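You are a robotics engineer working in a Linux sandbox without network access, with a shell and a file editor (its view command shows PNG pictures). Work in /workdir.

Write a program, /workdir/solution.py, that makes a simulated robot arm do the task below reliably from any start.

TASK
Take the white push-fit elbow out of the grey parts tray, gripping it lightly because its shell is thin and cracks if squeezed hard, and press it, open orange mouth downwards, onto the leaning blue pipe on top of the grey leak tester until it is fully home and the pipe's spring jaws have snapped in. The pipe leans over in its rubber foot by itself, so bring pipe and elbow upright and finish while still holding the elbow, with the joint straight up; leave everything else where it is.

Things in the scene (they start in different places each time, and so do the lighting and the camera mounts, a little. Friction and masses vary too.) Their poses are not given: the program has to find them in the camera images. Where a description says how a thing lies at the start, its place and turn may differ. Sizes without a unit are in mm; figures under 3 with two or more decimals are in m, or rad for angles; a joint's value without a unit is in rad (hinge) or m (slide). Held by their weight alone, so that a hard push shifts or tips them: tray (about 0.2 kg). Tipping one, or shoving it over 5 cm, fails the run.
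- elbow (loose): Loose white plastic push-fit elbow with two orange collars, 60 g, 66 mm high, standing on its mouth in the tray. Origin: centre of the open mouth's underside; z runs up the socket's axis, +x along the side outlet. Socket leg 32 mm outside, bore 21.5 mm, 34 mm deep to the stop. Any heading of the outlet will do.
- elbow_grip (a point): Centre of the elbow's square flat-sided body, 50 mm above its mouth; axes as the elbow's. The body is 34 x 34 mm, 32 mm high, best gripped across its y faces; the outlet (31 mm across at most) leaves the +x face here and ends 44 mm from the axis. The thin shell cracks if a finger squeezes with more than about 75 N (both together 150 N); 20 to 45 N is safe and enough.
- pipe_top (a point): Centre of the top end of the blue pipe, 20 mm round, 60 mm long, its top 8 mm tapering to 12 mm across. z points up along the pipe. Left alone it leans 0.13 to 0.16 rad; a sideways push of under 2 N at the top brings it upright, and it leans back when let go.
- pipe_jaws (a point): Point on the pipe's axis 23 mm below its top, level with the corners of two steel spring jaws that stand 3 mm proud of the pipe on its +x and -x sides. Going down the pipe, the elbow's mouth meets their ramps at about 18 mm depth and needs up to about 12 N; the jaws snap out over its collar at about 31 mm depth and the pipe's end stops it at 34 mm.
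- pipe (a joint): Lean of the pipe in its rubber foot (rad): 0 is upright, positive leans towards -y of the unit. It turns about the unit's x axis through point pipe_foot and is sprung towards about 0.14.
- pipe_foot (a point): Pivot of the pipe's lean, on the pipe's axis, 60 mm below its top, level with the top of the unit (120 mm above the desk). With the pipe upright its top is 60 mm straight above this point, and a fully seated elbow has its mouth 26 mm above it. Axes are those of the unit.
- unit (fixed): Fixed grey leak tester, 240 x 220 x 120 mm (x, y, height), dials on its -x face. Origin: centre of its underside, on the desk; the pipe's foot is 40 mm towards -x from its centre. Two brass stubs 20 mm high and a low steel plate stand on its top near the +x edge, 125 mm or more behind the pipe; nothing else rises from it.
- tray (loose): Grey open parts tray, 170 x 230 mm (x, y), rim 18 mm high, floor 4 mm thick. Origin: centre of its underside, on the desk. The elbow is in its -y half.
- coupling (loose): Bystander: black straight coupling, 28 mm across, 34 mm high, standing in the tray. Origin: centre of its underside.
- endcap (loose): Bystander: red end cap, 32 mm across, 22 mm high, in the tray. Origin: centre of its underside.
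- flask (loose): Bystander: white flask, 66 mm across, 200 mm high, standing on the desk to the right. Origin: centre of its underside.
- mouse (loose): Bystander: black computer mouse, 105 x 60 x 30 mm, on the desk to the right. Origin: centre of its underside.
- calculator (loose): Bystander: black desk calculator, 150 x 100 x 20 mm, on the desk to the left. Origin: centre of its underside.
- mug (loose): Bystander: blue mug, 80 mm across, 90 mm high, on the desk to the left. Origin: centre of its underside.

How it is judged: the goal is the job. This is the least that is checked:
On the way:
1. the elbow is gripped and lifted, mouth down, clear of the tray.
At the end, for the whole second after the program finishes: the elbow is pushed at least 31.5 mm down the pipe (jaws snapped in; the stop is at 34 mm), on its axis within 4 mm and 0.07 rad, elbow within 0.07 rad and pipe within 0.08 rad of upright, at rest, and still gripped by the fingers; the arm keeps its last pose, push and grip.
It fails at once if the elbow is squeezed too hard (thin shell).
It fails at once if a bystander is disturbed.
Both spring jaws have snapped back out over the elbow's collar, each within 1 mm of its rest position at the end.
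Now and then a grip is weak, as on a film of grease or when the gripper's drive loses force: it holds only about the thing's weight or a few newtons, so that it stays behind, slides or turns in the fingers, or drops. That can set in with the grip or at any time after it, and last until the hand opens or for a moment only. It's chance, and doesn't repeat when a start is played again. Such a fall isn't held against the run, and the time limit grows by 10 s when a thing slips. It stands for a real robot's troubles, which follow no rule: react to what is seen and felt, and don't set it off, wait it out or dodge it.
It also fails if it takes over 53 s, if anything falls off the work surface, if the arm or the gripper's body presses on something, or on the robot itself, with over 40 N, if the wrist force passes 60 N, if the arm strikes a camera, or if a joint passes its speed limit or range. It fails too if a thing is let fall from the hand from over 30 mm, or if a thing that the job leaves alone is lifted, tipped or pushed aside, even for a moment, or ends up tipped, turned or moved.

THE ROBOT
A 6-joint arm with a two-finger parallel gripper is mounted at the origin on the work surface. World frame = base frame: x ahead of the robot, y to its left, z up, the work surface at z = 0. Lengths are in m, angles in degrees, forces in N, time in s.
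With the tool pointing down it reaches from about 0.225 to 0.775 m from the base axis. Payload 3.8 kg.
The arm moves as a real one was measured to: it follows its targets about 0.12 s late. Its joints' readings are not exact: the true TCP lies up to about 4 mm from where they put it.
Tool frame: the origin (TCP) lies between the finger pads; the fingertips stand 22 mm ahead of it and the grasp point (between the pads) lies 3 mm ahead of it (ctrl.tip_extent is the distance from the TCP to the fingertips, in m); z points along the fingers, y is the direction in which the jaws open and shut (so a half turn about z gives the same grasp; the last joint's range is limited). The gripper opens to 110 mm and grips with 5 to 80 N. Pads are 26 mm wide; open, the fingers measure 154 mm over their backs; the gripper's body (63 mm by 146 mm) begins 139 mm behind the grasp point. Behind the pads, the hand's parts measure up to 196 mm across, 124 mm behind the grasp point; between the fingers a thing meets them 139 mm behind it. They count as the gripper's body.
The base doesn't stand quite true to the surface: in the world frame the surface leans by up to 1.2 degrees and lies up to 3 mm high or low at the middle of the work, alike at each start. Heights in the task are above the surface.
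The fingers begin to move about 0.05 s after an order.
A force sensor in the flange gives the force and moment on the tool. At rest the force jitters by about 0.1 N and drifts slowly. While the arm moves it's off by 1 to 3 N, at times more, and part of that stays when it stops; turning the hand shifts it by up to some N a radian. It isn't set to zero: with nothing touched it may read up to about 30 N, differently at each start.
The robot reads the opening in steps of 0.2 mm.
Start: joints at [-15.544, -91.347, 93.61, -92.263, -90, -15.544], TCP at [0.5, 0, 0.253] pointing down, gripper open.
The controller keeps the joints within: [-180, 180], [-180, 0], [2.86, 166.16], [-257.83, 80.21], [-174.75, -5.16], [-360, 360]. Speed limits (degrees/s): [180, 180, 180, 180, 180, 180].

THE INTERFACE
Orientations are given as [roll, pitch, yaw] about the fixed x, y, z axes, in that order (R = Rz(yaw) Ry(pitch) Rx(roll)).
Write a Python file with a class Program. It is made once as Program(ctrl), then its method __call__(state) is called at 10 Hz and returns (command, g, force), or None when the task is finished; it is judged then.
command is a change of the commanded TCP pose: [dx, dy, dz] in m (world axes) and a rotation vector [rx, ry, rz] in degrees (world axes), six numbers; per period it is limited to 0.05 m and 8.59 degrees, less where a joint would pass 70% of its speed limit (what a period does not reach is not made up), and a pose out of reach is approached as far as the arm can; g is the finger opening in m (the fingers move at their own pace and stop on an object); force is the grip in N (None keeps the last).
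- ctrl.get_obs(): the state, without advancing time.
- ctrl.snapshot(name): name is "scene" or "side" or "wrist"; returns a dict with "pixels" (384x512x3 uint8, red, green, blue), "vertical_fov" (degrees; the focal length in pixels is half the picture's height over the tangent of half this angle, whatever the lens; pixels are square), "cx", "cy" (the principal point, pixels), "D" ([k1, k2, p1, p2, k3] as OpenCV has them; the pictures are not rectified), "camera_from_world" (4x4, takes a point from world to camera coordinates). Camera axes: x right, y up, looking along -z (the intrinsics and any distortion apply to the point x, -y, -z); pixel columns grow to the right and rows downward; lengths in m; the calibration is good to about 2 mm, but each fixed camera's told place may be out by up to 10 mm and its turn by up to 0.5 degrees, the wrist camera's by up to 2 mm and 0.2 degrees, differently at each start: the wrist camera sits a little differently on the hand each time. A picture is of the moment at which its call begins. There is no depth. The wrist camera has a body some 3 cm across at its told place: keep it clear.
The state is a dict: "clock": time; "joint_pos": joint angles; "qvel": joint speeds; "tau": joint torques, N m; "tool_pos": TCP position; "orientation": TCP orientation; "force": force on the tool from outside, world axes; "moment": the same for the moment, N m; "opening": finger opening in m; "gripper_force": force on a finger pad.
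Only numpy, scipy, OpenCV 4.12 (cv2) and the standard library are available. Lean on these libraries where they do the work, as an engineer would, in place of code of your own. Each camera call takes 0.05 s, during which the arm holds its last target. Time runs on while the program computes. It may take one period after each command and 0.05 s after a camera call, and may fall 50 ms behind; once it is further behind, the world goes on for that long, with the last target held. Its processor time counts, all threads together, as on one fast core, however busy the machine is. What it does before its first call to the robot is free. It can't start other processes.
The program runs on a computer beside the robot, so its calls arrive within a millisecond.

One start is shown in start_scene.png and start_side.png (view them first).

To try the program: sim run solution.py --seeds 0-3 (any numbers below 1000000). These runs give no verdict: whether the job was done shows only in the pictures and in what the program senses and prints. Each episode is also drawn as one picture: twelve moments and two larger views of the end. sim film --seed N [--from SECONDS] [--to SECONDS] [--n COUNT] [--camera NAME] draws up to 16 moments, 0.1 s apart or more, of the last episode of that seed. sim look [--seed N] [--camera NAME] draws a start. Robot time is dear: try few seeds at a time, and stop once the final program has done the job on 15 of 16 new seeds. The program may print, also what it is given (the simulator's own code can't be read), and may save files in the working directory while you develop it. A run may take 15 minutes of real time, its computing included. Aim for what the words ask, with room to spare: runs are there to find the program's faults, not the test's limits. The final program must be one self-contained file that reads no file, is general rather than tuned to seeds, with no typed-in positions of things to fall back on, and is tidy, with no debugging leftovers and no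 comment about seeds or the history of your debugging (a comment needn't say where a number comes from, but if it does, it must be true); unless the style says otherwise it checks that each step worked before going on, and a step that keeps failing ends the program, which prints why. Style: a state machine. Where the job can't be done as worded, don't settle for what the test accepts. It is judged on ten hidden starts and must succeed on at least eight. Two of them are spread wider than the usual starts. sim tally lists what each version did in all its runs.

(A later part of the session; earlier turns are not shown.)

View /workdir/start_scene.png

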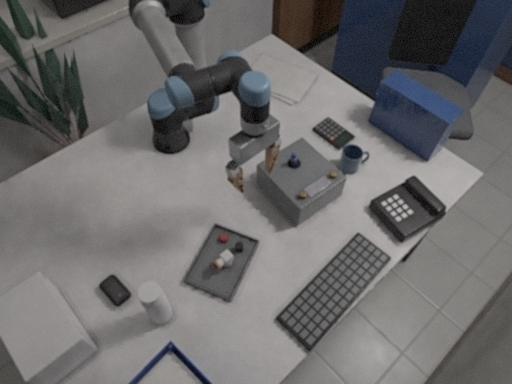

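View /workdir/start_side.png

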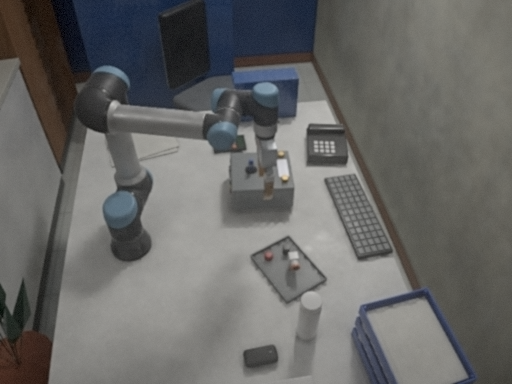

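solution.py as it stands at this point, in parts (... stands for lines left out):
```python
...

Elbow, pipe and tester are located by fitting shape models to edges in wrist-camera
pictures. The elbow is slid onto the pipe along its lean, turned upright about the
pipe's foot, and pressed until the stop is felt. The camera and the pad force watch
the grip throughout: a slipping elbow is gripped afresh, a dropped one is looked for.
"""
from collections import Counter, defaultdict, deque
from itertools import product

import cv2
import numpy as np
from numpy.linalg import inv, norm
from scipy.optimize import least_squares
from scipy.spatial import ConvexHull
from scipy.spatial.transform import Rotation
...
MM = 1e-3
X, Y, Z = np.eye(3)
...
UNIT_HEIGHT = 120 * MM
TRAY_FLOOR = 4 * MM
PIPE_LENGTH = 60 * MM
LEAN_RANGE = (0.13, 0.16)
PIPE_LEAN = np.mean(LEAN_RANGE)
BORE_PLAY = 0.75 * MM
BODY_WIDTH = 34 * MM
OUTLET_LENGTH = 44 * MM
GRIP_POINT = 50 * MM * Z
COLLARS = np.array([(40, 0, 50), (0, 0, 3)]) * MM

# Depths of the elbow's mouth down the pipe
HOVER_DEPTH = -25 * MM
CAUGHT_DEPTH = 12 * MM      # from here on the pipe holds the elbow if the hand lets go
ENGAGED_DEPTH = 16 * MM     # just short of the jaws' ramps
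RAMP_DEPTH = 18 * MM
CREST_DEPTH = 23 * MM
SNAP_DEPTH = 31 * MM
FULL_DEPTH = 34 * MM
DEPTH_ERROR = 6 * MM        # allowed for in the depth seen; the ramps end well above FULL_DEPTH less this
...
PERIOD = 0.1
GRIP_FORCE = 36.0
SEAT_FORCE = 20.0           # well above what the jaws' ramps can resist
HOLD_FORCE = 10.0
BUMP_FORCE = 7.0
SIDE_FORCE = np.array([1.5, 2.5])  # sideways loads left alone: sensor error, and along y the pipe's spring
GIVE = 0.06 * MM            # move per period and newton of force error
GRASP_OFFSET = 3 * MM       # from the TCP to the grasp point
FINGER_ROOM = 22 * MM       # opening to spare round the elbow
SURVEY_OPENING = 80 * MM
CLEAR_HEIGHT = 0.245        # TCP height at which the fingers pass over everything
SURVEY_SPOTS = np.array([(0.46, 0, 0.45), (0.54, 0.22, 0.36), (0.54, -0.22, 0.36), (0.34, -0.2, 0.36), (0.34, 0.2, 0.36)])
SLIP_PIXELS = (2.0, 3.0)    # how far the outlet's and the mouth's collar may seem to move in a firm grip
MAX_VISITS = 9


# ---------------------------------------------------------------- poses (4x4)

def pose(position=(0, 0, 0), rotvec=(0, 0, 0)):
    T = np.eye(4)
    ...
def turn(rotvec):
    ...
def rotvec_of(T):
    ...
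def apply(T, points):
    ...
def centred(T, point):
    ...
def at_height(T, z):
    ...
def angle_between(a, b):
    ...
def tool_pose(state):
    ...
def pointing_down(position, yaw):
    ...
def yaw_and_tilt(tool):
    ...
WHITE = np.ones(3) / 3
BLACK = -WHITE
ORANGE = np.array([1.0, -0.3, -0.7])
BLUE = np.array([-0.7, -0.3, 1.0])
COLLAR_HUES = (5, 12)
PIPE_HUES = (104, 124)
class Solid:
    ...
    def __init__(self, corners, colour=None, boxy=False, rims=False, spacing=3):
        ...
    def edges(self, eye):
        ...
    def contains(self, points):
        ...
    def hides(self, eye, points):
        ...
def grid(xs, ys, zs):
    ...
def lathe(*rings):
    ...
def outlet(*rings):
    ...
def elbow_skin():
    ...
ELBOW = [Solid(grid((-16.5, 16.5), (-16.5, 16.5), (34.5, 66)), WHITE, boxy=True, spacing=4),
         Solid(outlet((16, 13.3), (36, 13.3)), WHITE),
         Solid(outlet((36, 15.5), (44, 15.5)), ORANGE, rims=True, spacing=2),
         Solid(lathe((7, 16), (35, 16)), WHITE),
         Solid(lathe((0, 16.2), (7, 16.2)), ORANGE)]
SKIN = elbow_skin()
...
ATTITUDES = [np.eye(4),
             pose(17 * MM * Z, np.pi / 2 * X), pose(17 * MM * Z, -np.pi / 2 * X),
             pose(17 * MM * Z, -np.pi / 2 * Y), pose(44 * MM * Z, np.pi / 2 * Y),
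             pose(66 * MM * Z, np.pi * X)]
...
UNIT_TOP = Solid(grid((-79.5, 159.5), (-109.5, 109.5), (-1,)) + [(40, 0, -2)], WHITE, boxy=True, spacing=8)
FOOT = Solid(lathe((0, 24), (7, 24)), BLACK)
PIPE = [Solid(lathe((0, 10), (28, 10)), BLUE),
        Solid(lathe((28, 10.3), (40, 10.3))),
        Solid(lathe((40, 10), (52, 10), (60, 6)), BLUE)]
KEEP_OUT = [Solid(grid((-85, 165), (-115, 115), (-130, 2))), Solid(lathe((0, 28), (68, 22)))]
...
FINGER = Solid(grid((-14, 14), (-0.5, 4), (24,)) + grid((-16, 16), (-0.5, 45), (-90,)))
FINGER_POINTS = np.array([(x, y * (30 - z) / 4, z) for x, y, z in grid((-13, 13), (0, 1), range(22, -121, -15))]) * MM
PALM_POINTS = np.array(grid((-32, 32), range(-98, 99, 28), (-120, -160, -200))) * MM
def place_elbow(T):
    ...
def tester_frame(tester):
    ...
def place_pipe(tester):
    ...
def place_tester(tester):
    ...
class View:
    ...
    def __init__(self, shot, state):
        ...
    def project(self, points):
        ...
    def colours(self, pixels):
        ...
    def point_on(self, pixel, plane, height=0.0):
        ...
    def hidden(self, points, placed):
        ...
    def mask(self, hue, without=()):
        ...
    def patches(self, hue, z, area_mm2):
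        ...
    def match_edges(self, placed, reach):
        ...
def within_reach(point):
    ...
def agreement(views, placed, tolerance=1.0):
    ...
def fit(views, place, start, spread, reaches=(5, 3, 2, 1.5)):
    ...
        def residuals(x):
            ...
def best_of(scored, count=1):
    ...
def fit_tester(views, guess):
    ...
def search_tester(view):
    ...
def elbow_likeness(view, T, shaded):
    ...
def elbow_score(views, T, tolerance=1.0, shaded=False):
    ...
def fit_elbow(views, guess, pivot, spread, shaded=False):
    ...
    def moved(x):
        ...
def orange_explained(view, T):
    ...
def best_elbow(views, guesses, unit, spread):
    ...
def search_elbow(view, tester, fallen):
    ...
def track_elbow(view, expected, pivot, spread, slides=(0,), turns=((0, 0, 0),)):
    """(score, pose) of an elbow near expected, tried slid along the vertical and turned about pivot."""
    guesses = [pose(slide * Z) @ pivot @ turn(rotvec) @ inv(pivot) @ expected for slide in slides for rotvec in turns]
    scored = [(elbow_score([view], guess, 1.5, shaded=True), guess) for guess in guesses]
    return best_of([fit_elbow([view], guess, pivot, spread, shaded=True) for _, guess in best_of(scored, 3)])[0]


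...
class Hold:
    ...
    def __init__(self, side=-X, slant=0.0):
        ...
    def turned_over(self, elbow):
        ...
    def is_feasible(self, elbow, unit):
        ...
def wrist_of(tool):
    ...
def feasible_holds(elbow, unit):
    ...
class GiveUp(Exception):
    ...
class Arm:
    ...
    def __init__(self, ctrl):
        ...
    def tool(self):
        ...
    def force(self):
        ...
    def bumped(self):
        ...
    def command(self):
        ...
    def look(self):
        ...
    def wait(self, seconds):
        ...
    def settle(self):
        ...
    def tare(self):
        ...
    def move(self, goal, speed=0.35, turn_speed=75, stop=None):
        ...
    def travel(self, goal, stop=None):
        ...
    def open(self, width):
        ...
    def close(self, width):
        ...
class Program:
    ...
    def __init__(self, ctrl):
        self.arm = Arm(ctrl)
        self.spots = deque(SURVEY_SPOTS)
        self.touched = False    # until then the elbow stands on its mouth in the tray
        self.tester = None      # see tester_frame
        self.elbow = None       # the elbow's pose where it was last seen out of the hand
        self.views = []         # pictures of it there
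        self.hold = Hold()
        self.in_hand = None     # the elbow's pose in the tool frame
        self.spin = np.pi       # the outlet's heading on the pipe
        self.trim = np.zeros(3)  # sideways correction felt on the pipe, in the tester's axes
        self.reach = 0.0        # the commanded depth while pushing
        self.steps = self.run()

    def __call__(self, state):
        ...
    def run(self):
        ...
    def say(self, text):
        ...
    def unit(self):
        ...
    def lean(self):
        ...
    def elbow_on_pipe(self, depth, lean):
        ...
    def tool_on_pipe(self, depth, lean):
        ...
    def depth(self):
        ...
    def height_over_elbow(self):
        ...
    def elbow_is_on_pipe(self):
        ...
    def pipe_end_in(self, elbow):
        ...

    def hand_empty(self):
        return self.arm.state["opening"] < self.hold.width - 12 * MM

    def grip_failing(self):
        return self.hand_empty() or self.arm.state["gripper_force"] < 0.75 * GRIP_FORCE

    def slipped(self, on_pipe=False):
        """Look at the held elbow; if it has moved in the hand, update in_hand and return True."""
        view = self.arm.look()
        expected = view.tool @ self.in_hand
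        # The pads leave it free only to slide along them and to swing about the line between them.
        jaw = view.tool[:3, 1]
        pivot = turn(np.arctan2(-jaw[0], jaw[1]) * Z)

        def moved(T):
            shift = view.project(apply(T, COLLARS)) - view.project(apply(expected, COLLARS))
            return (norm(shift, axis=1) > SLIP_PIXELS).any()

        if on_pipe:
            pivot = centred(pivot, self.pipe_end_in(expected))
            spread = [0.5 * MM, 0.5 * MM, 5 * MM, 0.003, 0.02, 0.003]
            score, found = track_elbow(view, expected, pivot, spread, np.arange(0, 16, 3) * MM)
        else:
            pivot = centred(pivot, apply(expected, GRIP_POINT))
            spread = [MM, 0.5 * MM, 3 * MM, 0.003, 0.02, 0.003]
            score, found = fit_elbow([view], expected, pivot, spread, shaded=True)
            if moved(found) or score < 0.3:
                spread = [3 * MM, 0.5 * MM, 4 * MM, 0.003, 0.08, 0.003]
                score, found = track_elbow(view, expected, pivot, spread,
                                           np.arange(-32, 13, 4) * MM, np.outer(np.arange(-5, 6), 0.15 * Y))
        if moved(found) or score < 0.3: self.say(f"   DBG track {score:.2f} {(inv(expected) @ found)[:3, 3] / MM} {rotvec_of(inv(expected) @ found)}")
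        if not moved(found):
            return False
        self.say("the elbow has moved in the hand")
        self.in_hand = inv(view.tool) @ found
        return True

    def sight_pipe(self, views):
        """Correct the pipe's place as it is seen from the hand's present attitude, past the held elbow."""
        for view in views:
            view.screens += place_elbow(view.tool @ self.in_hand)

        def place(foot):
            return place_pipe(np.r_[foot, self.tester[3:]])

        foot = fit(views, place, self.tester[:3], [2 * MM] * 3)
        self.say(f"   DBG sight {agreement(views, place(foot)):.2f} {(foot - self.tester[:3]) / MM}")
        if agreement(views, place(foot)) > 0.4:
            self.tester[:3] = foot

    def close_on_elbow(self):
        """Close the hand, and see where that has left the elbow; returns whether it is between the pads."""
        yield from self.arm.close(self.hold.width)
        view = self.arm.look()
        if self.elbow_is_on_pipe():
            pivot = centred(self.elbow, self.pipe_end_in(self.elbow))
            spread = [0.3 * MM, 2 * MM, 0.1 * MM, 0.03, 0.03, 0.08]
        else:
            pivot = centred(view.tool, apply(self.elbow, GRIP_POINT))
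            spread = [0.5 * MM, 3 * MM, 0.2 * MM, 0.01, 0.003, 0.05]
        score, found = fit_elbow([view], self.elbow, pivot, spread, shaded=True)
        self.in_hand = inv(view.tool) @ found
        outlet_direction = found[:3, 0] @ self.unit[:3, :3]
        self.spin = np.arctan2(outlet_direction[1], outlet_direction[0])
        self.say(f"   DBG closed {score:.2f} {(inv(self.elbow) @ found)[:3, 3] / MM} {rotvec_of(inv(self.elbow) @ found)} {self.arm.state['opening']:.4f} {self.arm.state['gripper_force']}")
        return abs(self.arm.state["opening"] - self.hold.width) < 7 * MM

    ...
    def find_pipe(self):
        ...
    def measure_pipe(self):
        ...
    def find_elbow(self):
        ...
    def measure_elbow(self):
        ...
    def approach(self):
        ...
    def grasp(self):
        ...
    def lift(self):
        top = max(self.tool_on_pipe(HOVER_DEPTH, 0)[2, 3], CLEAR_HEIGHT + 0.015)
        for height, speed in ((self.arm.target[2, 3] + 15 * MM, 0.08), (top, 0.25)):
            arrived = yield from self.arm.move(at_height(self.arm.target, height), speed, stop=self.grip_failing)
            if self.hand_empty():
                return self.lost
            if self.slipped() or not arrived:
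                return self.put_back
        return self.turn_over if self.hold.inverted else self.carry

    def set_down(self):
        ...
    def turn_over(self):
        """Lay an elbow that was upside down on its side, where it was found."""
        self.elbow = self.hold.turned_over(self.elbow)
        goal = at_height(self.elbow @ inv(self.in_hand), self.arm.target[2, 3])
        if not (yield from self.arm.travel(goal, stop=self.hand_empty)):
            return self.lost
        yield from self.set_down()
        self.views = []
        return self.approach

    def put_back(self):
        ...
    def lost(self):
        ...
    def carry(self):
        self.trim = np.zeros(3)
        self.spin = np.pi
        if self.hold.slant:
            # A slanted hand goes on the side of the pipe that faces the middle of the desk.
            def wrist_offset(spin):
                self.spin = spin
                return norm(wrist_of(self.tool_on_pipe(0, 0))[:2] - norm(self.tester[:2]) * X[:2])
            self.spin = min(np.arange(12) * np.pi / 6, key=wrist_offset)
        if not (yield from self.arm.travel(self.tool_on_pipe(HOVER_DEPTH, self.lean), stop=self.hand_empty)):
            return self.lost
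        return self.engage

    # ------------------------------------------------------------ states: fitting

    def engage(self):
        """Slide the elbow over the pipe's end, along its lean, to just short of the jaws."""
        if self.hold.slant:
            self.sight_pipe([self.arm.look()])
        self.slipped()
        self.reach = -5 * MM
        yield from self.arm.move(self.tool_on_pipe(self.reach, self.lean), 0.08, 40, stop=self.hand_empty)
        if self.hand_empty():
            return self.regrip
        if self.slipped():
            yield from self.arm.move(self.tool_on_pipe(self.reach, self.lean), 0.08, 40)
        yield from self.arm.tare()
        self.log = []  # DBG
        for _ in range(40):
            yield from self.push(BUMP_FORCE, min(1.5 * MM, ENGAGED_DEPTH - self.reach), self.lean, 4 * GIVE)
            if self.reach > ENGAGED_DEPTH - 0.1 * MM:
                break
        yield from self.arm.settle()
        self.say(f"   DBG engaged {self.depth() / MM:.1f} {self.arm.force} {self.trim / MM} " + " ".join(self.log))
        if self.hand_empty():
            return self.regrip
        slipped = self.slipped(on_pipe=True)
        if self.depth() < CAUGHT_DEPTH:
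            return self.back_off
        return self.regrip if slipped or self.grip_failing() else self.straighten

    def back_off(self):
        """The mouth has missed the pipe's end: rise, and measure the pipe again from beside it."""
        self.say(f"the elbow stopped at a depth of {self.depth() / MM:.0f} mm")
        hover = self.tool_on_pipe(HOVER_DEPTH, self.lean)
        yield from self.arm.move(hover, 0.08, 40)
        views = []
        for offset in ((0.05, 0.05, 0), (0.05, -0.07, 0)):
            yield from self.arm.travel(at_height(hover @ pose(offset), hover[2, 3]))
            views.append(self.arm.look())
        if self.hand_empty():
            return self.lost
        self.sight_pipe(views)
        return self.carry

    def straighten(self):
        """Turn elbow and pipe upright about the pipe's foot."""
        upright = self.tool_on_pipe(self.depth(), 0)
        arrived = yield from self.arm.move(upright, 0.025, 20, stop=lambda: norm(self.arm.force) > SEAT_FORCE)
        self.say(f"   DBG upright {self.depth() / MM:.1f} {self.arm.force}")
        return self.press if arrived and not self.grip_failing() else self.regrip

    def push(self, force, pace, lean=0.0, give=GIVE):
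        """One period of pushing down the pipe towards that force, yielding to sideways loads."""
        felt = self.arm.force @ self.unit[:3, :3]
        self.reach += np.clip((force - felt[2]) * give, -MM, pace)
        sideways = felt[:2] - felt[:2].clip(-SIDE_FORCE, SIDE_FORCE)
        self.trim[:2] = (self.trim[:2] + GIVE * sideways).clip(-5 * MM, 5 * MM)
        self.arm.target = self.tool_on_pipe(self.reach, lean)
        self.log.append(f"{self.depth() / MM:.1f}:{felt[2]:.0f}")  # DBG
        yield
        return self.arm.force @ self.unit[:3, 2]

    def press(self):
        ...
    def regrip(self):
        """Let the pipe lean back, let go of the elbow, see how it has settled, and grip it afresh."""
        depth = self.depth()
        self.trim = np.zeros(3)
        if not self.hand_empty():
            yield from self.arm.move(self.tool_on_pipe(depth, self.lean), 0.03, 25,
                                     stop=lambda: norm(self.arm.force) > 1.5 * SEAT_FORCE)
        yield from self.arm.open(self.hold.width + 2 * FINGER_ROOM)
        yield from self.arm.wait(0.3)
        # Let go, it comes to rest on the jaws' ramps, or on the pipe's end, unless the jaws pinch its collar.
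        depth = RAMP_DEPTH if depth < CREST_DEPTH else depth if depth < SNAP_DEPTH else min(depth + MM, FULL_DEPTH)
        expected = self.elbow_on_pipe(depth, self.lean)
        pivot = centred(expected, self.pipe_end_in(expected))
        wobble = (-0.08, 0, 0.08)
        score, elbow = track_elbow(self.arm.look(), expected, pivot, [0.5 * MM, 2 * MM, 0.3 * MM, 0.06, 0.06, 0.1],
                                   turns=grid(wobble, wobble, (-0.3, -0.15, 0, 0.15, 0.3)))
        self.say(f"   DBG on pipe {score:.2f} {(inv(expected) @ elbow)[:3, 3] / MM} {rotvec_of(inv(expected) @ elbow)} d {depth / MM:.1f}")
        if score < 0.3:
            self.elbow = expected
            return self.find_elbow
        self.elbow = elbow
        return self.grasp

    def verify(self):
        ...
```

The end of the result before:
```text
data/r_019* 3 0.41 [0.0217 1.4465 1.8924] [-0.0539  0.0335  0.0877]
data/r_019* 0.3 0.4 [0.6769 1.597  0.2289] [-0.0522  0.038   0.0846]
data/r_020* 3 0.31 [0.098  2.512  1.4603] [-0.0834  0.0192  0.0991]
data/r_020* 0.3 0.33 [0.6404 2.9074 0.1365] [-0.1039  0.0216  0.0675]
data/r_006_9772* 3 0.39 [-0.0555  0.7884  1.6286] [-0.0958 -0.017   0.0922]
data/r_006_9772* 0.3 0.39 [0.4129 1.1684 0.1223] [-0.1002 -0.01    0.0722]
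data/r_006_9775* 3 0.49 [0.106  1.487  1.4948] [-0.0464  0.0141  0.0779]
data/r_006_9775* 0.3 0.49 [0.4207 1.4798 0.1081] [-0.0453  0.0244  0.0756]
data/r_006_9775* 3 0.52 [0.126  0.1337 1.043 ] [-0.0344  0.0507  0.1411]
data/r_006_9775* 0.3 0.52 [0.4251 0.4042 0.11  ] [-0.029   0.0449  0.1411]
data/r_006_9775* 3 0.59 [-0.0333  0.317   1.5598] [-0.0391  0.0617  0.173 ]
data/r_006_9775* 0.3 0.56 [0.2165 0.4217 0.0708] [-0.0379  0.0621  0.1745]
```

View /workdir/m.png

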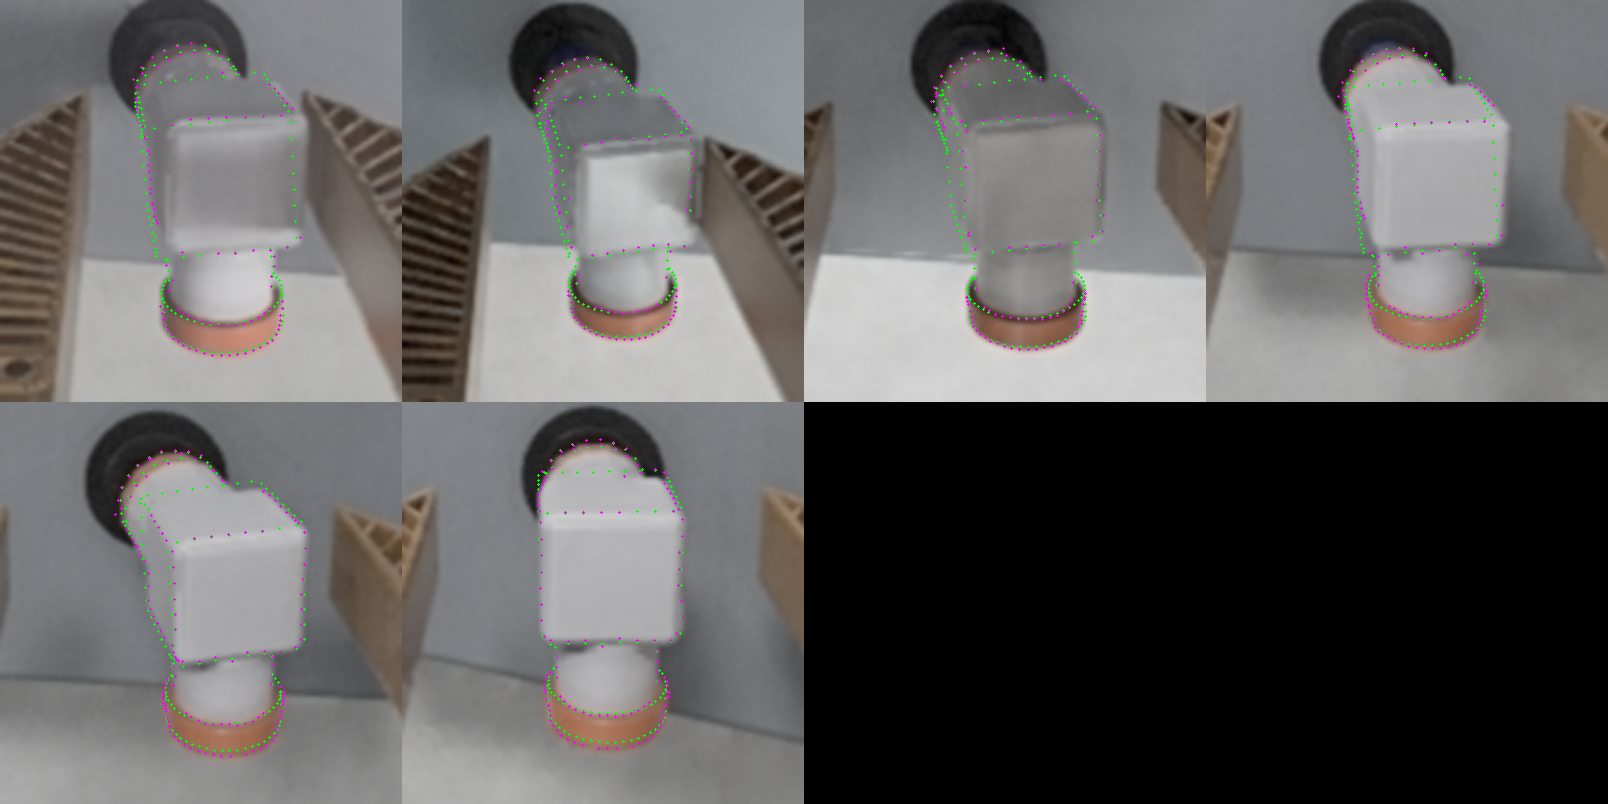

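```bash
cd /workdir; (cat solution.py wrap.py; echo "TRIGGER='lift'; DELAY=1.1"; cat inj.py) > dev_a.py
(cat solution.py wrap.py; echo "TRIGGER='engage'; DELAY=0.5"; cat inj.py) > dev_e.py
sim run dev_a.py --seeds 13; sim run dev_e.py --seeds 110
```

```text
seed 13: ran (45.43 s, 2.62 s of it while the program computed)
  peaks (forces smoothed over 0.04 s; joint_speed as a share of its limit): {'wrist_N': 21.23, 'joint_speed': 0.47}
  printed:
      0.0 s  find_pipe
      1.1 s     DBG pipe 0.57 [0.455 0.259 0.115 0.001 0.    6.095 0.146]
      1.1 s     DBG elbow 0.66
      1.1 s  measure_pipe
      5.3 s     DBG pipe 0.68 [ 0.456  0.253  0.124  0.002 -0.006  6.093  0.15 ]
      5.3 s  measure_elbow
      8.5 s     DBG elbow 0.62
      8.5 s  approach
     10.4 s     DBG elbow 0.61 [ 0.551 -0.176  0.007] [0.001 0.    1.   ] h 2.7
     10.4 s  grasp
     12.7 s     DBG closed 0.48 [0.513 1.215 0.032] [-0.004 -0.001  0.013] 0.0338 3.9018651098012924
     12.7 s  put_back
     13.9 s     DBG elbow 0.54 [ 0.551 -0.175  0.007]
     13.9 s  grasp
     15.9 s     DBG closed 0.50 [ 0.105  1.434 -0.012] [ 0.003 -0.     0.015] 0.0319 35.99760944715854
     15.9 s  lift
       INJECT
       INJECT
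     17.6 s  lost
     17.6 s  the elbow has dropped out of the hand
     17.9 s  find_elbow
     21.1 s     DBG elbow 0.44 (array([ 0.572, -0.188,  0.026]), array([-0.002,  1.   ,  0.006]))
     21.1 s  measure_elbow
     24.1 s     DBG elbow 0.59
     24.1 s  approach
     29.0 s     DBG elbow 0.46 [ 0.571 -0.188  0.026] [-0.136  0.987  0.087] h 22.0
     29.0 s  grasp
     31.2 s     DBG closed 0.52 [ 2.455 -0.341  0.273] [-0.    -0.015 -0.026] 0.0587 35.7518768351531
     31.2 s  lift
     33.3 s  carry
     36.0 s  engage
     36.0 s     DBG sight 0.46 [-1.601  0.419  0.959]
     38.5 s     DBG engaged 15.9 [ 0.321 -0.304 -0.128] [0. 0. 0.] -5.0:0 -4.7:-0 -3.6:0 -2.1:0 -0.6:-0 0.9:0 2.4:-0 3.9:0 5.3:-1 6.8:-0 8.4:-0 9.8:0 11.3:-0 12.9:-0
     38.5 s  straighten
     39.8 s     DBG upright 16.0 [-0.272 -0.786 -0.42 ]
     39.8 s  press
     43.0 s     DBG 16.0:-0 16.2:0 17.0:1 18.0:1 19.0:3 19.7:5 20.6:6 21.4:6 22.4:8 23.3:2 24.2:2 25.2:2 26.3:2 27.2:2 28.2:2 29.3:2 30.3:-6 31.2:-4 31.5:-2 31.7:-0 32.0:0 32.3:1 32.8:1 33.2:1 33.5:4 33.7:7 33.8:11 34.0:15 34.1:19 34.2:21
     43.0 s  verify
     44.0 s  depth 33.9 mm, push 10 N, tilt 0.001 rad
     44.0 s     DBG [ 0.329 -2.558 10.348] trim [-0.323 -0.538  0.   ]
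     44.0 s  done: the elbow is home and upright
    data/r_021_4165_278.pkl
seed 13 drawn, picture: /workdir/pics/film_25_13.png
1 run
seed 110: stopped at 53.00 s: out of time (53.0 s, 1.98 s of it while the program computed)
  peaks (forces smoothed over 0.04 s; joint_speed as a share of its limit): {'wrist_N': 14.58, 'joint_speed': 0.39}
  printed:
      0.0 s  find_pipe
      1.1 s     DBG pipe 0.67 [ 0.47   0.243  0.124  0.001 -0.     6.288  0.146]
      1.1 s     DBG elbow 0.64
      1.1 s  measure_pipe
      5.1 s     DBG pipe 0.69 [ 0.469  0.242  0.124  0.01  -0.004  6.286  0.152]
      5.1 s  measure_elbow
      8.3 s     DBG elbow 0.58
      8.3 s  approach
     10.2 s     DBG elbow 0.64 [ 0.689 -0.126  0.007] [ 0.001 -0.     1.   ] h 5.4
     10.2 s  grasp
     12.5 s     DBG closed 0.54 [ 0.613 -0.153  0.029] [-0.001 -0.001  0.022] 0.0319 35.989729148354854
     12.5 s  lift
     14.5 s  carry
     16.5 s  engage
       INJECT
       INJECT
     17.3 s     DBG track 0.39 [  4.816   4.491 -26.178] [-0.001 -0.042 -0.006]
     17.3 s  the elbow has moved in the hand
     22.6 s     DBG engaged 1.2 [-0.443 -1.492  6.504] [ 0.    -0.053  0.   ] -4.9:-0 -4.7:0 -3.5:-0 -2.1:-1 -0.6:-0 0.9:2 1.6:12 1.9:14 1.6:9 1.2:5 1.0:4 1.2:7 1.5:10 1.5:9 1.2:6 1.0:4 1.2:6 1.4:9 1.4:9 1.3:7 1.1:5 1.2:6 1.3:7 1.4:8 1.3:7 1.2:6 1.2:6 1.2:7 1.4:8 1.3:8 1.2:7 1.2:6 1.2:7 1.3:8 1.3:8 1.3:7 1.2:6 1.2:6 1.3:7 1.3:8
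     22.6 s     DBG track 0.26 [-0.129 -1.334  2.069] [ 0.001 -0.001  0.   ]
     22.6 s  back_off
     22.6 s  the elbow stopped at a depth of 1 mm
     25.2 s     DBG sight 0.62 [-0.113 -0.327 -1.106]
     25.2 s  carry
     26.0 s  engage
     26.0 s     DBG track 0.25 [-3.554 -1.416  4.589] [0.001 0.04  0.006]
     26.9 s     DBG track 0.25 [-1.41  -1.349  2.754] [0.    0.016 0.002]
     31.5 s     DBG engaged 0.3 [ 0.19  -1.198  6.356] [ 0.    -0.005  0.   ] -4.9:0 -4.7:0 -3.5:1 -2.1:0 -0.6:0 0.4:9 0.9:14 0.7:11 0.4:6 0.0:3 0.1:5 0.5:9 0.6:10 0.4:7 0.2:5 0.1:5 0.3:8 0.5:9 0.4:8 0.3:6 0.2:6 0.2:7 0.4:8 0.4:8 0.3:7 0.2:6 0.3:7 0.3:8 0.3:8 0.3:7 0.3:6 0.3:7 0.3:7 0.3:7 0.3:7 0.2:6 0.3:7 0.3:8 0.4:8 0.3:7
     31.5 s     DBG track 0.26 [-0.117 -1.368  1.81 ] [ 0.002 -0.     0.   ]
     31.5 s  back_off
     31.5 s  the elbow stopped at a depth of 0 mm
     34.1 s     DBG sight 0.63 [-0.001  0.031 -0.071]
     34.1 s  carry
     34.9 s  engage
     34.9 s     DBG track 0.25 [-4.225 -1.526  5.64 ] [0.001 0.045 0.007]
     35.9 s     DBG track 0.25 [-1.462 -1.416  2.573] [0.    0.017 0.003]
     40.4 s     DBG engaged 0.2 [-0.291 -1.019  6.92 ] [ 0.    -0.015  0.   ] -4.9:0 -4.7:0 -3.6:0 -2.1:0 -0.6:0 0.4:10 0.9:14 0.7:11 0.3:5 -0.1:3 0.1:5 0.5:9 0.6:10 0.4:7 0.1:5 0.1:6 0.4:8 0.5:9 0.3:7 0.2:6 0.2:6 0.3:7 0.4:8 0.3:7 0.2:6 0.2:7 0.3:7 0.3:8 0.3:7 0.2:6 0.2:7 0.3:7 0.3:7 0.3:7 0.2:7 0.2:7 0.2:7 0.3:7 0.3:7 0.3:7
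     40.4 s     DBG track 0.26 [-0.107 -1.348  1.934] [ 0.002 -0.001 -0.   ]
     40.4 s  back_off
     40.4 s  the elbow stopped at a depth of 0 mm
     43.0 s     DBG sight 0.64 [-0.012  0.023 -0.366]
     43.0 s  carry
     43.8 s  engage
     43.8 s     DBG track 0.25 [-4.361 -1.654  5.881] [0.001 0.046 0.008]
     44.7 s     DBG track 0.25 [-1.592 -1.384  2.645] [0.    0.018 0.003]
     49.3 s     DBG engaged -0.0 [ 0.474 -1.539  7.183] [ 0.    -0.006  0.   ] -4.9:-0 -4.7:-0 -3.5:-0 -2.1:0 -0.6:2 0.2:11 0.5:14 0.2:9 -0.1:5 -0.4:4 -0.2:7 0.0:9 0.1:8 -0.0:7 -0.2:6 -0.2:7 -0.1:7 -0.0:8 -0.0:7 -0.1:6 -0.1:7 -0.1:7 0.0:7 -0.0:7 -0.1:7 -0.1:7 -0.1:7 -0.1:7 -0.0:7 -0.0:7 -0.1:7 -0.1:7 -0.1:7 -0.1:7 -0.1:7 -0.1:7 -0.1:7 -0.1:7 -0.0:7 -0.0:7
     49.3 s     DBG track 0.25 [-0.115 -1.321  2.11 ] [ 0.002 -0.002 -0.   ]
     49.3 s  back_off
     49.3 s  the elbow stopped at a depth of -0 mm
     51.9 s     DBG sight 0.63 [ 0.013 -0.031  0.308]
     51.9 s  carry
     52.7 s  engage
     52.7 s     DBG track 0.24 [-4.177 -1.465  5.411] [0.001 0.045 0.007]
seed 110 drawn, picture: /workdir/pics/film_26_110.png
1 run
```

```bash
cd /workdir; sim film --seed 110 --from 16.8 --to 26.8 --n 12 --camera wrist;  sim film --seed 110 --from 16.9 --to 17.7 --n 8 --camera wrist
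```

```text
picture: /workdir/pics/part_2_110.png
picture: /workdir/pics/part_3_110.png
```

```bash
cd /workdir; python3 -c "
import cv2,numpy as np
a=cv2.imread('pics/part_3_110.png');b=cv2.imread('pics/part_2_110.png')
c=lambda im,i:cv2.resize(im[i//4*225+70:i//4*225+200,i%4*300+105:i%4*300+235],None,fx=3,fy=3,interpolation=cv2.INTER_CUBIC)
cv2.imwrite('m.png',np.vstack([np.hstack([c(a,i) for i in (0,2,4,7)]),np.hstack([c(b,i) for i in (2,5,8,10)])]))"
```

View /workdir/m.png

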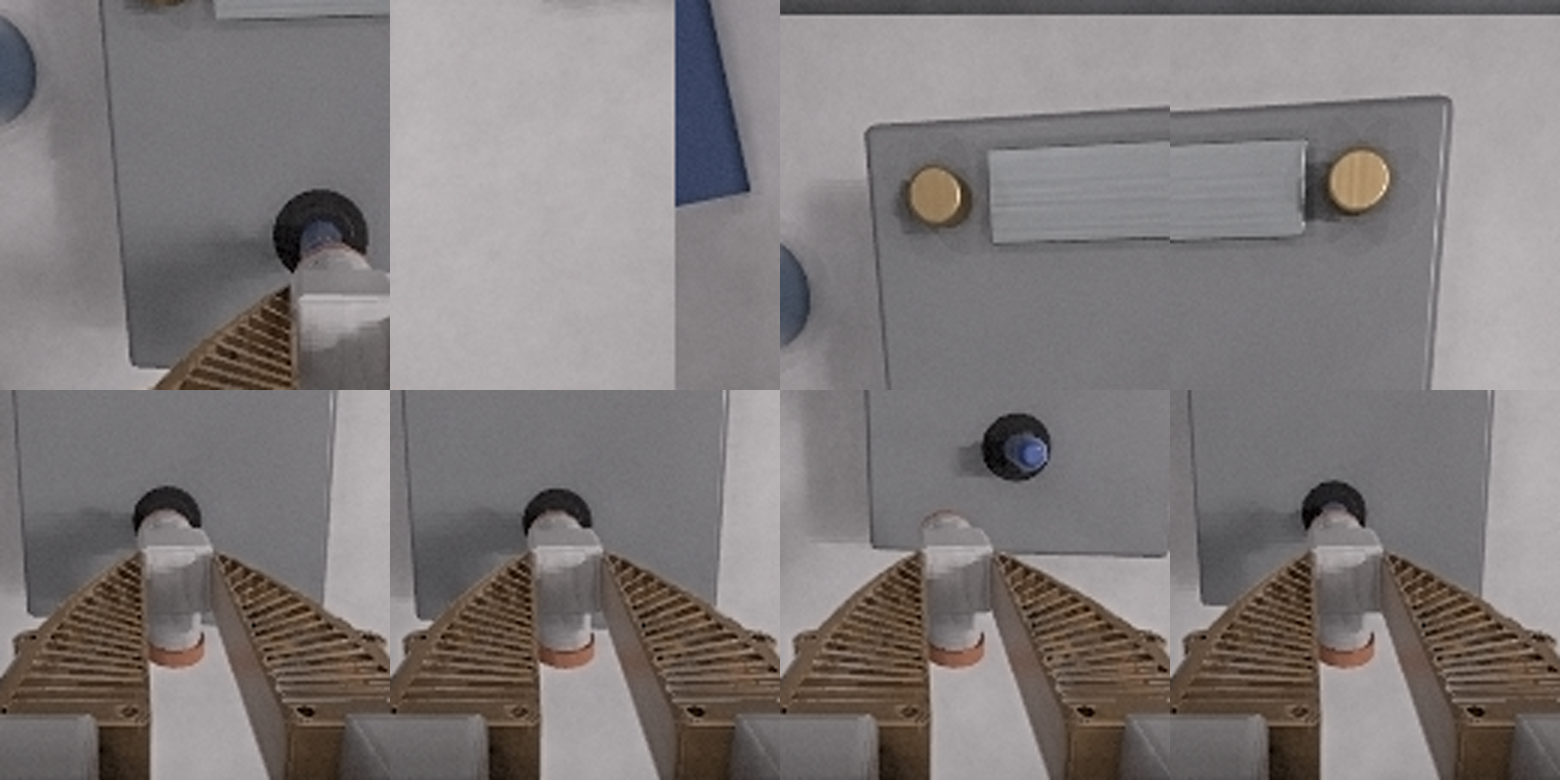

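```bash
cd /workdir; python3 - <<'E'
s=open('solution.py').read()
def rep(a,b):
    global s
    assert a in s,a
    s=s.replace(a,b)
rep('''tried slid along the vertical and turned about pivot."""
    guesses = [pose(slide * Z) @ pivot @ turn(rotvec) @ inv(pivot) @ expected for''','''tried slid along the z axis of pivot and turned about it."""
    guesses = [pivot @ pose(slide * Z, rotvec) @ inv(pivot) @ expected for''')
a=s.index("    def slipped("); b=s.index("    def sight_pipe")
s=s[:a]+'''    def slipped(self, on_pipe=False):
        """Look at the held elbow; if it has moved in the hand, update in_hand and return True."""
        view = self.arm.look()
        expected = view.tool @ self.in_hand
        # The pads leave it free only to slide along them and to swing about the line between them.
        jaw = view.tool[:3, 1]
        along = np.cross(jaw, Z) / norm(np.cross(jaw, Z))
        pads = np.eye(4)
        pads[:3, :3] = np.c_[along, jaw, np.cross(along, jaw)]

        def moved(T):
            shift = view.project(apply(T, COLLARS)) - view.project(apply(expected, COLLARS))
            return (norm(shift, axis=1) > SLIP_PIXELS).any()

        if on_pipe:
            score, found = track_elbow(view, expected, centred(pads, self.pipe_end_in(expected)),
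                                       [0.5 * MM, 0.3 * MM, 5 * MM, 0.003, 0.02, 0.003], np.arange(0, 22, 3) * MM)
        else:
            pivot = centred(pads, apply(expected, GRIP_POINT))
            score, found = fit_elbow([view], expected, pivot, [MM, 0.3 * MM, 3 * MM, 0.003, 0.02, 0.003], shaded=True)
            if moved(found) or score < 0.3:
                score, found = track_elbow(view, expected, pivot, [1.5 * MM, 0.3 * MM, 4 * MM, 0.003, 0.08, 0.003],
                                           np.arange(-32, 13, 4) * MM, np.outer(np.arange(-5, 6), 0.15 * Y))
        if moved(found) or score < 0.3: self.say(f"   DBG track {score:.2f} {(inv(expected) @ found)[:3, 3] / MM} {rotvec_of(inv(expected) @ found)}")
        if not moved(found):
            return False
        self.say("the elbow has moved in the hand")
        self.in_hand, self.grip_shifted = inv(view.tool) @ found, True
        return True

'''+s[b:]
a=s.index("    def sight_pipe("); b=s.index("    def close_on_elbow")
s=s[:a]+'''    def sight_pipe(self):
        """Correct the pipe's place as it is seen from the hand's present attitude, past the held elbow."""
        view = self.arm.look()
        view.screens += place_elbow(view.tool @ self.in_hand)

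        def place(foot):
            return place_pipe(np.r_[foot, self.tester[3:]])

        foot = fit([view], place, self.tester[:3], [2 * MM] * 3)
        self.say(f"   DBG sight {agreement([view], place(foot)):.2f} {(foot - self.tester[:3]) / MM}")
        if agreement([view], place(foot)) > 0.4:
            self.tester[:3] = foot

'''+s[b:]
rep("        self.in_hand = inv(view.tool) @ found\n        outlet","        self.in_hand, self.grip_shifted = inv(view.tool) @ found, False\n        outlet")
rep("        self.spin = np.pi       #","        self.grip_shifted = False\n        self.aims = cycle(RETRY_AIMS)\n        self.spin = np.pi       #")
rep("import product","import cycle, product")
rep("SLIP_PIXELS =","RETRY_AIMS = 5 * MM * np.array([X, -X, Y, -Y, 0 * X])  # sideways offsets tried after missing the pipe's end\nSLIP_PIXELS =")
rep("CAUGHT_DEPTH = 12","CAUGHT_DEPTH = 10")
rep(".clip(-5 * MM, 5 * MM)",".clip(-8 * MM, 8 * MM)")
rep('''            return self.lost
        return self.engage
''','''            return self.lost
        self.slipped()
        if self.hold.slant:
            self.sight_pipe()
        return self.engage
''')
a=s.index("    def engage("); b=s.index("    def straighten")
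s=s[:a]+'''    def engage(self):
        """Slide the elbow over the pipe's end, along its lean, to just short of the jaws."""
        self.reach = -5 * MM
        for _ in range(2):
            yield from self.arm.move(self.tool_on_pipe(self.reach, self.lean), 0.08, 40, stop=self.hand_empty)
            if self.hand_empty() or not self.slipped():
                break
        yield from self.arm.tare()
        self.log = []  # DBG
        depths = deque(maxlen=6)
        while self.reach < ENGAGED_DEPTH - 0.1 * MM and not self.hand_empty():
            yield from self.push(BUMP_FORCE, min(1.5 * MM, ENGAGED_DEPTH - self.reach), self.lean, 3 * GIVE)
            depths.append(self.depth())
            if len(depths) == depths.maxlen and depths[-1] - depths[0] < 0.3 * MM:
                break
        yield from self.arm.settle()
        self.say(f"   DBG engaged {self.depth() / MM:.1f} {self.arm.force} {self.trim / MM} " + " ".join(self.log))
        if self.hand_empty():
            return self.regrip
        self.slipped(on_pipe=True)
        if self.depth() < CAUGHT_DEPTH:
            return self.back_off
        return self.regrip if self.grip_shifted or self.grip_failing() else self.straighten

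    def back_off(self):
        """The mouth's rim has landed on the pipe's end: rise off it, and aim a little to one side."""
        self.say(f"the elbow stopped at a depth of {self.depth() / MM:.0f} mm")
        yield from self.arm.move(self.tool_on_pipe(min(self.depth(), 0) - 6 * MM, self.lean), 0.08, 40)
        self.trim = next(self.aims).copy()
        return self.engage

'''+s[b:]
rep("""        depth = self.depth()
        self.trim = np.zeros(3)
        if not self.hand_empty():""","""        depth = self.depth()
        if not self.hand_empty():""")
rep("        # Let go, it comes","        self.trim = np.zeros(3)\n        # Let go, it comes")
open('solution.py','w').write(s)
E
(cat solution.py wrap.py; echo "TRIGGER='engage'; DELAY=0.5"; cat inj.py) > dev_e.py
(cat solution.py wrap.py; cat <<'E'
class Program(Program):
    def carry(s):
        s.tester[0] += 0.007; s.tester[1] += 0.001
        return (yield from super().carry())
E
) > dev_f.py
sim run dev_e.py --seeds 110; sim run dev_f.py --seeds 103
```

```text
seed 110: ran (30.05 s, 0.95 s of it while the program computed)
  peaks (forces smoothed over 0.04 s; joint_speed as a share of its limit): {'wrist_N': 20.17, 'joint_speed': 0.41}
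  printed:
      0.0 s  find_pipe
      1.1 s     DBG pipe 0.67 [ 0.47   0.243  0.124  0.001 -0.     6.288  0.146]
      1.1 s     DBG elbow 0.64
      1.1 s  measure_pipe
      5.0 s     DBG pipe 0.69 [ 0.469  0.242  0.124  0.01  -0.005  6.286  0.152]
      5.0 s  measure_elbow
      8.2 s     DBG elbow 0.58
      8.2 s  approach
     10.1 s     DBG elbow 0.64 [ 0.689 -0.126  0.007] [ 0.001 -0.     1.   ] h 5.5
     10.1 s  grasp
     12.4 s     DBG closed 0.54 [ 0.59  -0.196  0.023] [-0.001 -0.001  0.022] 0.0319 35.990856320104285
     12.4 s  lift
     14.4 s  carry
     16.4 s  engage
       INJECT
       INJECT
     17.2 s     DBG track 0.20 [  7.437   0.007 -16.577] [-0.004 -0.207 -0.   ]
     17.2 s  the elbow has moved in the hand
     18.4 s     DBG track 0.49 [-6.031 -0.089 -0.98 ] [0.004 0.175 0.   ]
     18.4 s  the elbow has moved in the hand
     20.5 s     DBG engaged 15.6 [ 1.737 -0.16   4.723] [0.902 0.    0.   ] -3.9:0 -3.4:-2 -3.7:-1 -2.2:-1 -0.8:-1 0.6:-1 2.1:-0 3.5:-1 4.9:-1 6.2:-0 7.6:-1 9.0:-0 10.3:-0 11.6:-0 12.8:2 14.0:2
     20.5 s  regrip
     21.7 s     DBG on pipe 0.35 [-1.036  0.131  0.14 ] [-0.039  0.062  0.102] d 18.0
     21.7 s  grasp
     23.7 s     DBG closed 0.48 [ 0.237 -0.802  0.015] [-0.005 -0.011 -0.034] 0.0331 34.55403048172684
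     23.7 s  straighten
     25.1 s     DBG upright 17.8 [-1.205 -0.913  1.907]
     25.1 s  press
     27.7 s     DBG 17.8:2 17.9:4 18.4:6 19.1:7 19.9:8 20.7:9 21.3:3 22.6:2 23.5:2 24.7:3 25.5:3 26.5:3 27.7:3 28.5:2 30.0:-0 30.8:1 31.1:0 31.5:1 31.9:1 32.1:5 32.1:9 32.2:14 32.3:17 32.4:19
     27.7 s  verify
     28.7 s  depth 32.3 mm, push 10 N, tilt 0.027 rad
     28.7 s     DBG [ 1.332 -0.912 10.311] trim [-0.801  0.     0.   ]
     28.7 s  done: the elbow is home and upright
    data/r_022_8293_753.pkl
seed 110 drawn, picture: /workdir/pics/film_27_110.png
1 run
seed 103: ran (31.13 s, 0.63 s of it while the program computed)
  peaks (forces smoothed over 0.04 s; joint_speed as a share of its limit): {'wrist_N': 19.61, 'joint_speed': 0.6}
  printed:
      0.0 s  find_pipe
      1.1 s     DBG pipe 0.65 [0.526 0.179 0.114 0.001 0.001 0.292 0.148]
      1.1 s     DBG elbow 0.42
      1.1 s  measure_pipe
      4.9 s     DBG pipe 0.67 [ 0.527  0.175  0.123  0.004 -0.004  0.289  0.146]
      4.9 s  measure_elbow
      8.2 s     DBG elbow 0.57
      8.2 s  approach
     10.1 s     DBG elbow 0.61 [ 0.54  -0.319  0.005] [-0.     0.006  1.   ] h 4.1
     10.1 s  grasp
     12.4 s     DBG closed 0.50 [ 0.088  1.156 -0.017] [ 0.004 -0.     0.017] 0.0319 35.99973204512902
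     12.4 s  lift
     14.4 s  carry
     16.6 s  engage
     18.7 s     DBG engaged -0.4 [-0.138 -1.514  8.001] [0. 0. 0.] -5.0:0 -4.7:0 -3.8:1 -2.7:0 -1.5:0 -0.5:7 -0.1:12 -0.1:10 -0.3:6 -0.5:4
     18.7 s  back_off
     18.7 s  the elbow stopped at a depth of -0 mm
     19.3 s  engage
     21.1 s     DBG engaged -0.6 [ 0.25  -1.483  9.259] [5. 0. 0.] -5.1:-0 -4.9:0 -4.0:0 -2.8:0 -1.5:-0 -0.7:8 -0.4:14 -0.5:11 -0.8:6 -0.9:3
     21.1 s  back_off
     21.1 s  the elbow stopped at a depth of -1 mm
     21.7 s  engage
     24.4 s     DBG engaged 15.7 [-2.443 -0.098  0.533] [-5.255  0.    -0.   ] -5.1:-0 -4.9:0 -4.0:-0 -2.7:-0 -1.4:0 -0.2:0 1.1:-0 2.3:-1 3.5:-0 4.9:1 6.1:1 7.3:1 8.4:1 9.5:1 10.6:1 11.7:1 12.8:1 13.9:0
     24.4 s  straighten
     25.6 s     DBG upright 15.6 [-1.719 -1.392 -0.718]
     25.6 s  press
     28.8 s     DBG 15.6:-1 15.8:1 16.4:1 17.2:2 18.3:4 19.0:6 19.7:8 20.4:8 21.3:9 21.9:2 23.1:2 24.0:2 25.1:2 26.0:2 26.9:2 28.1:2 28.9:2 30.2:-1 30.5:-0 30.8:0 31.3:1 31.6:0 32.0:1 32.2:5 32.3:8 32.5:12 32.6:15 32.7:17 32.8:20
     28.8 s  verify
     29.8 s  depth 32.4 mm, push 10 N, tilt 0.002 rad
     29.8 s     DBG [ 0.249 -0.935 10.102] trim [-6.98  0.   -0.  ]
     29.8 s  done: the elbow is home and upright
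    data/r_023_9634_250.pkl
seed 103 drawn, picture: /workdir/pics/film_28_103.png
1 run
```

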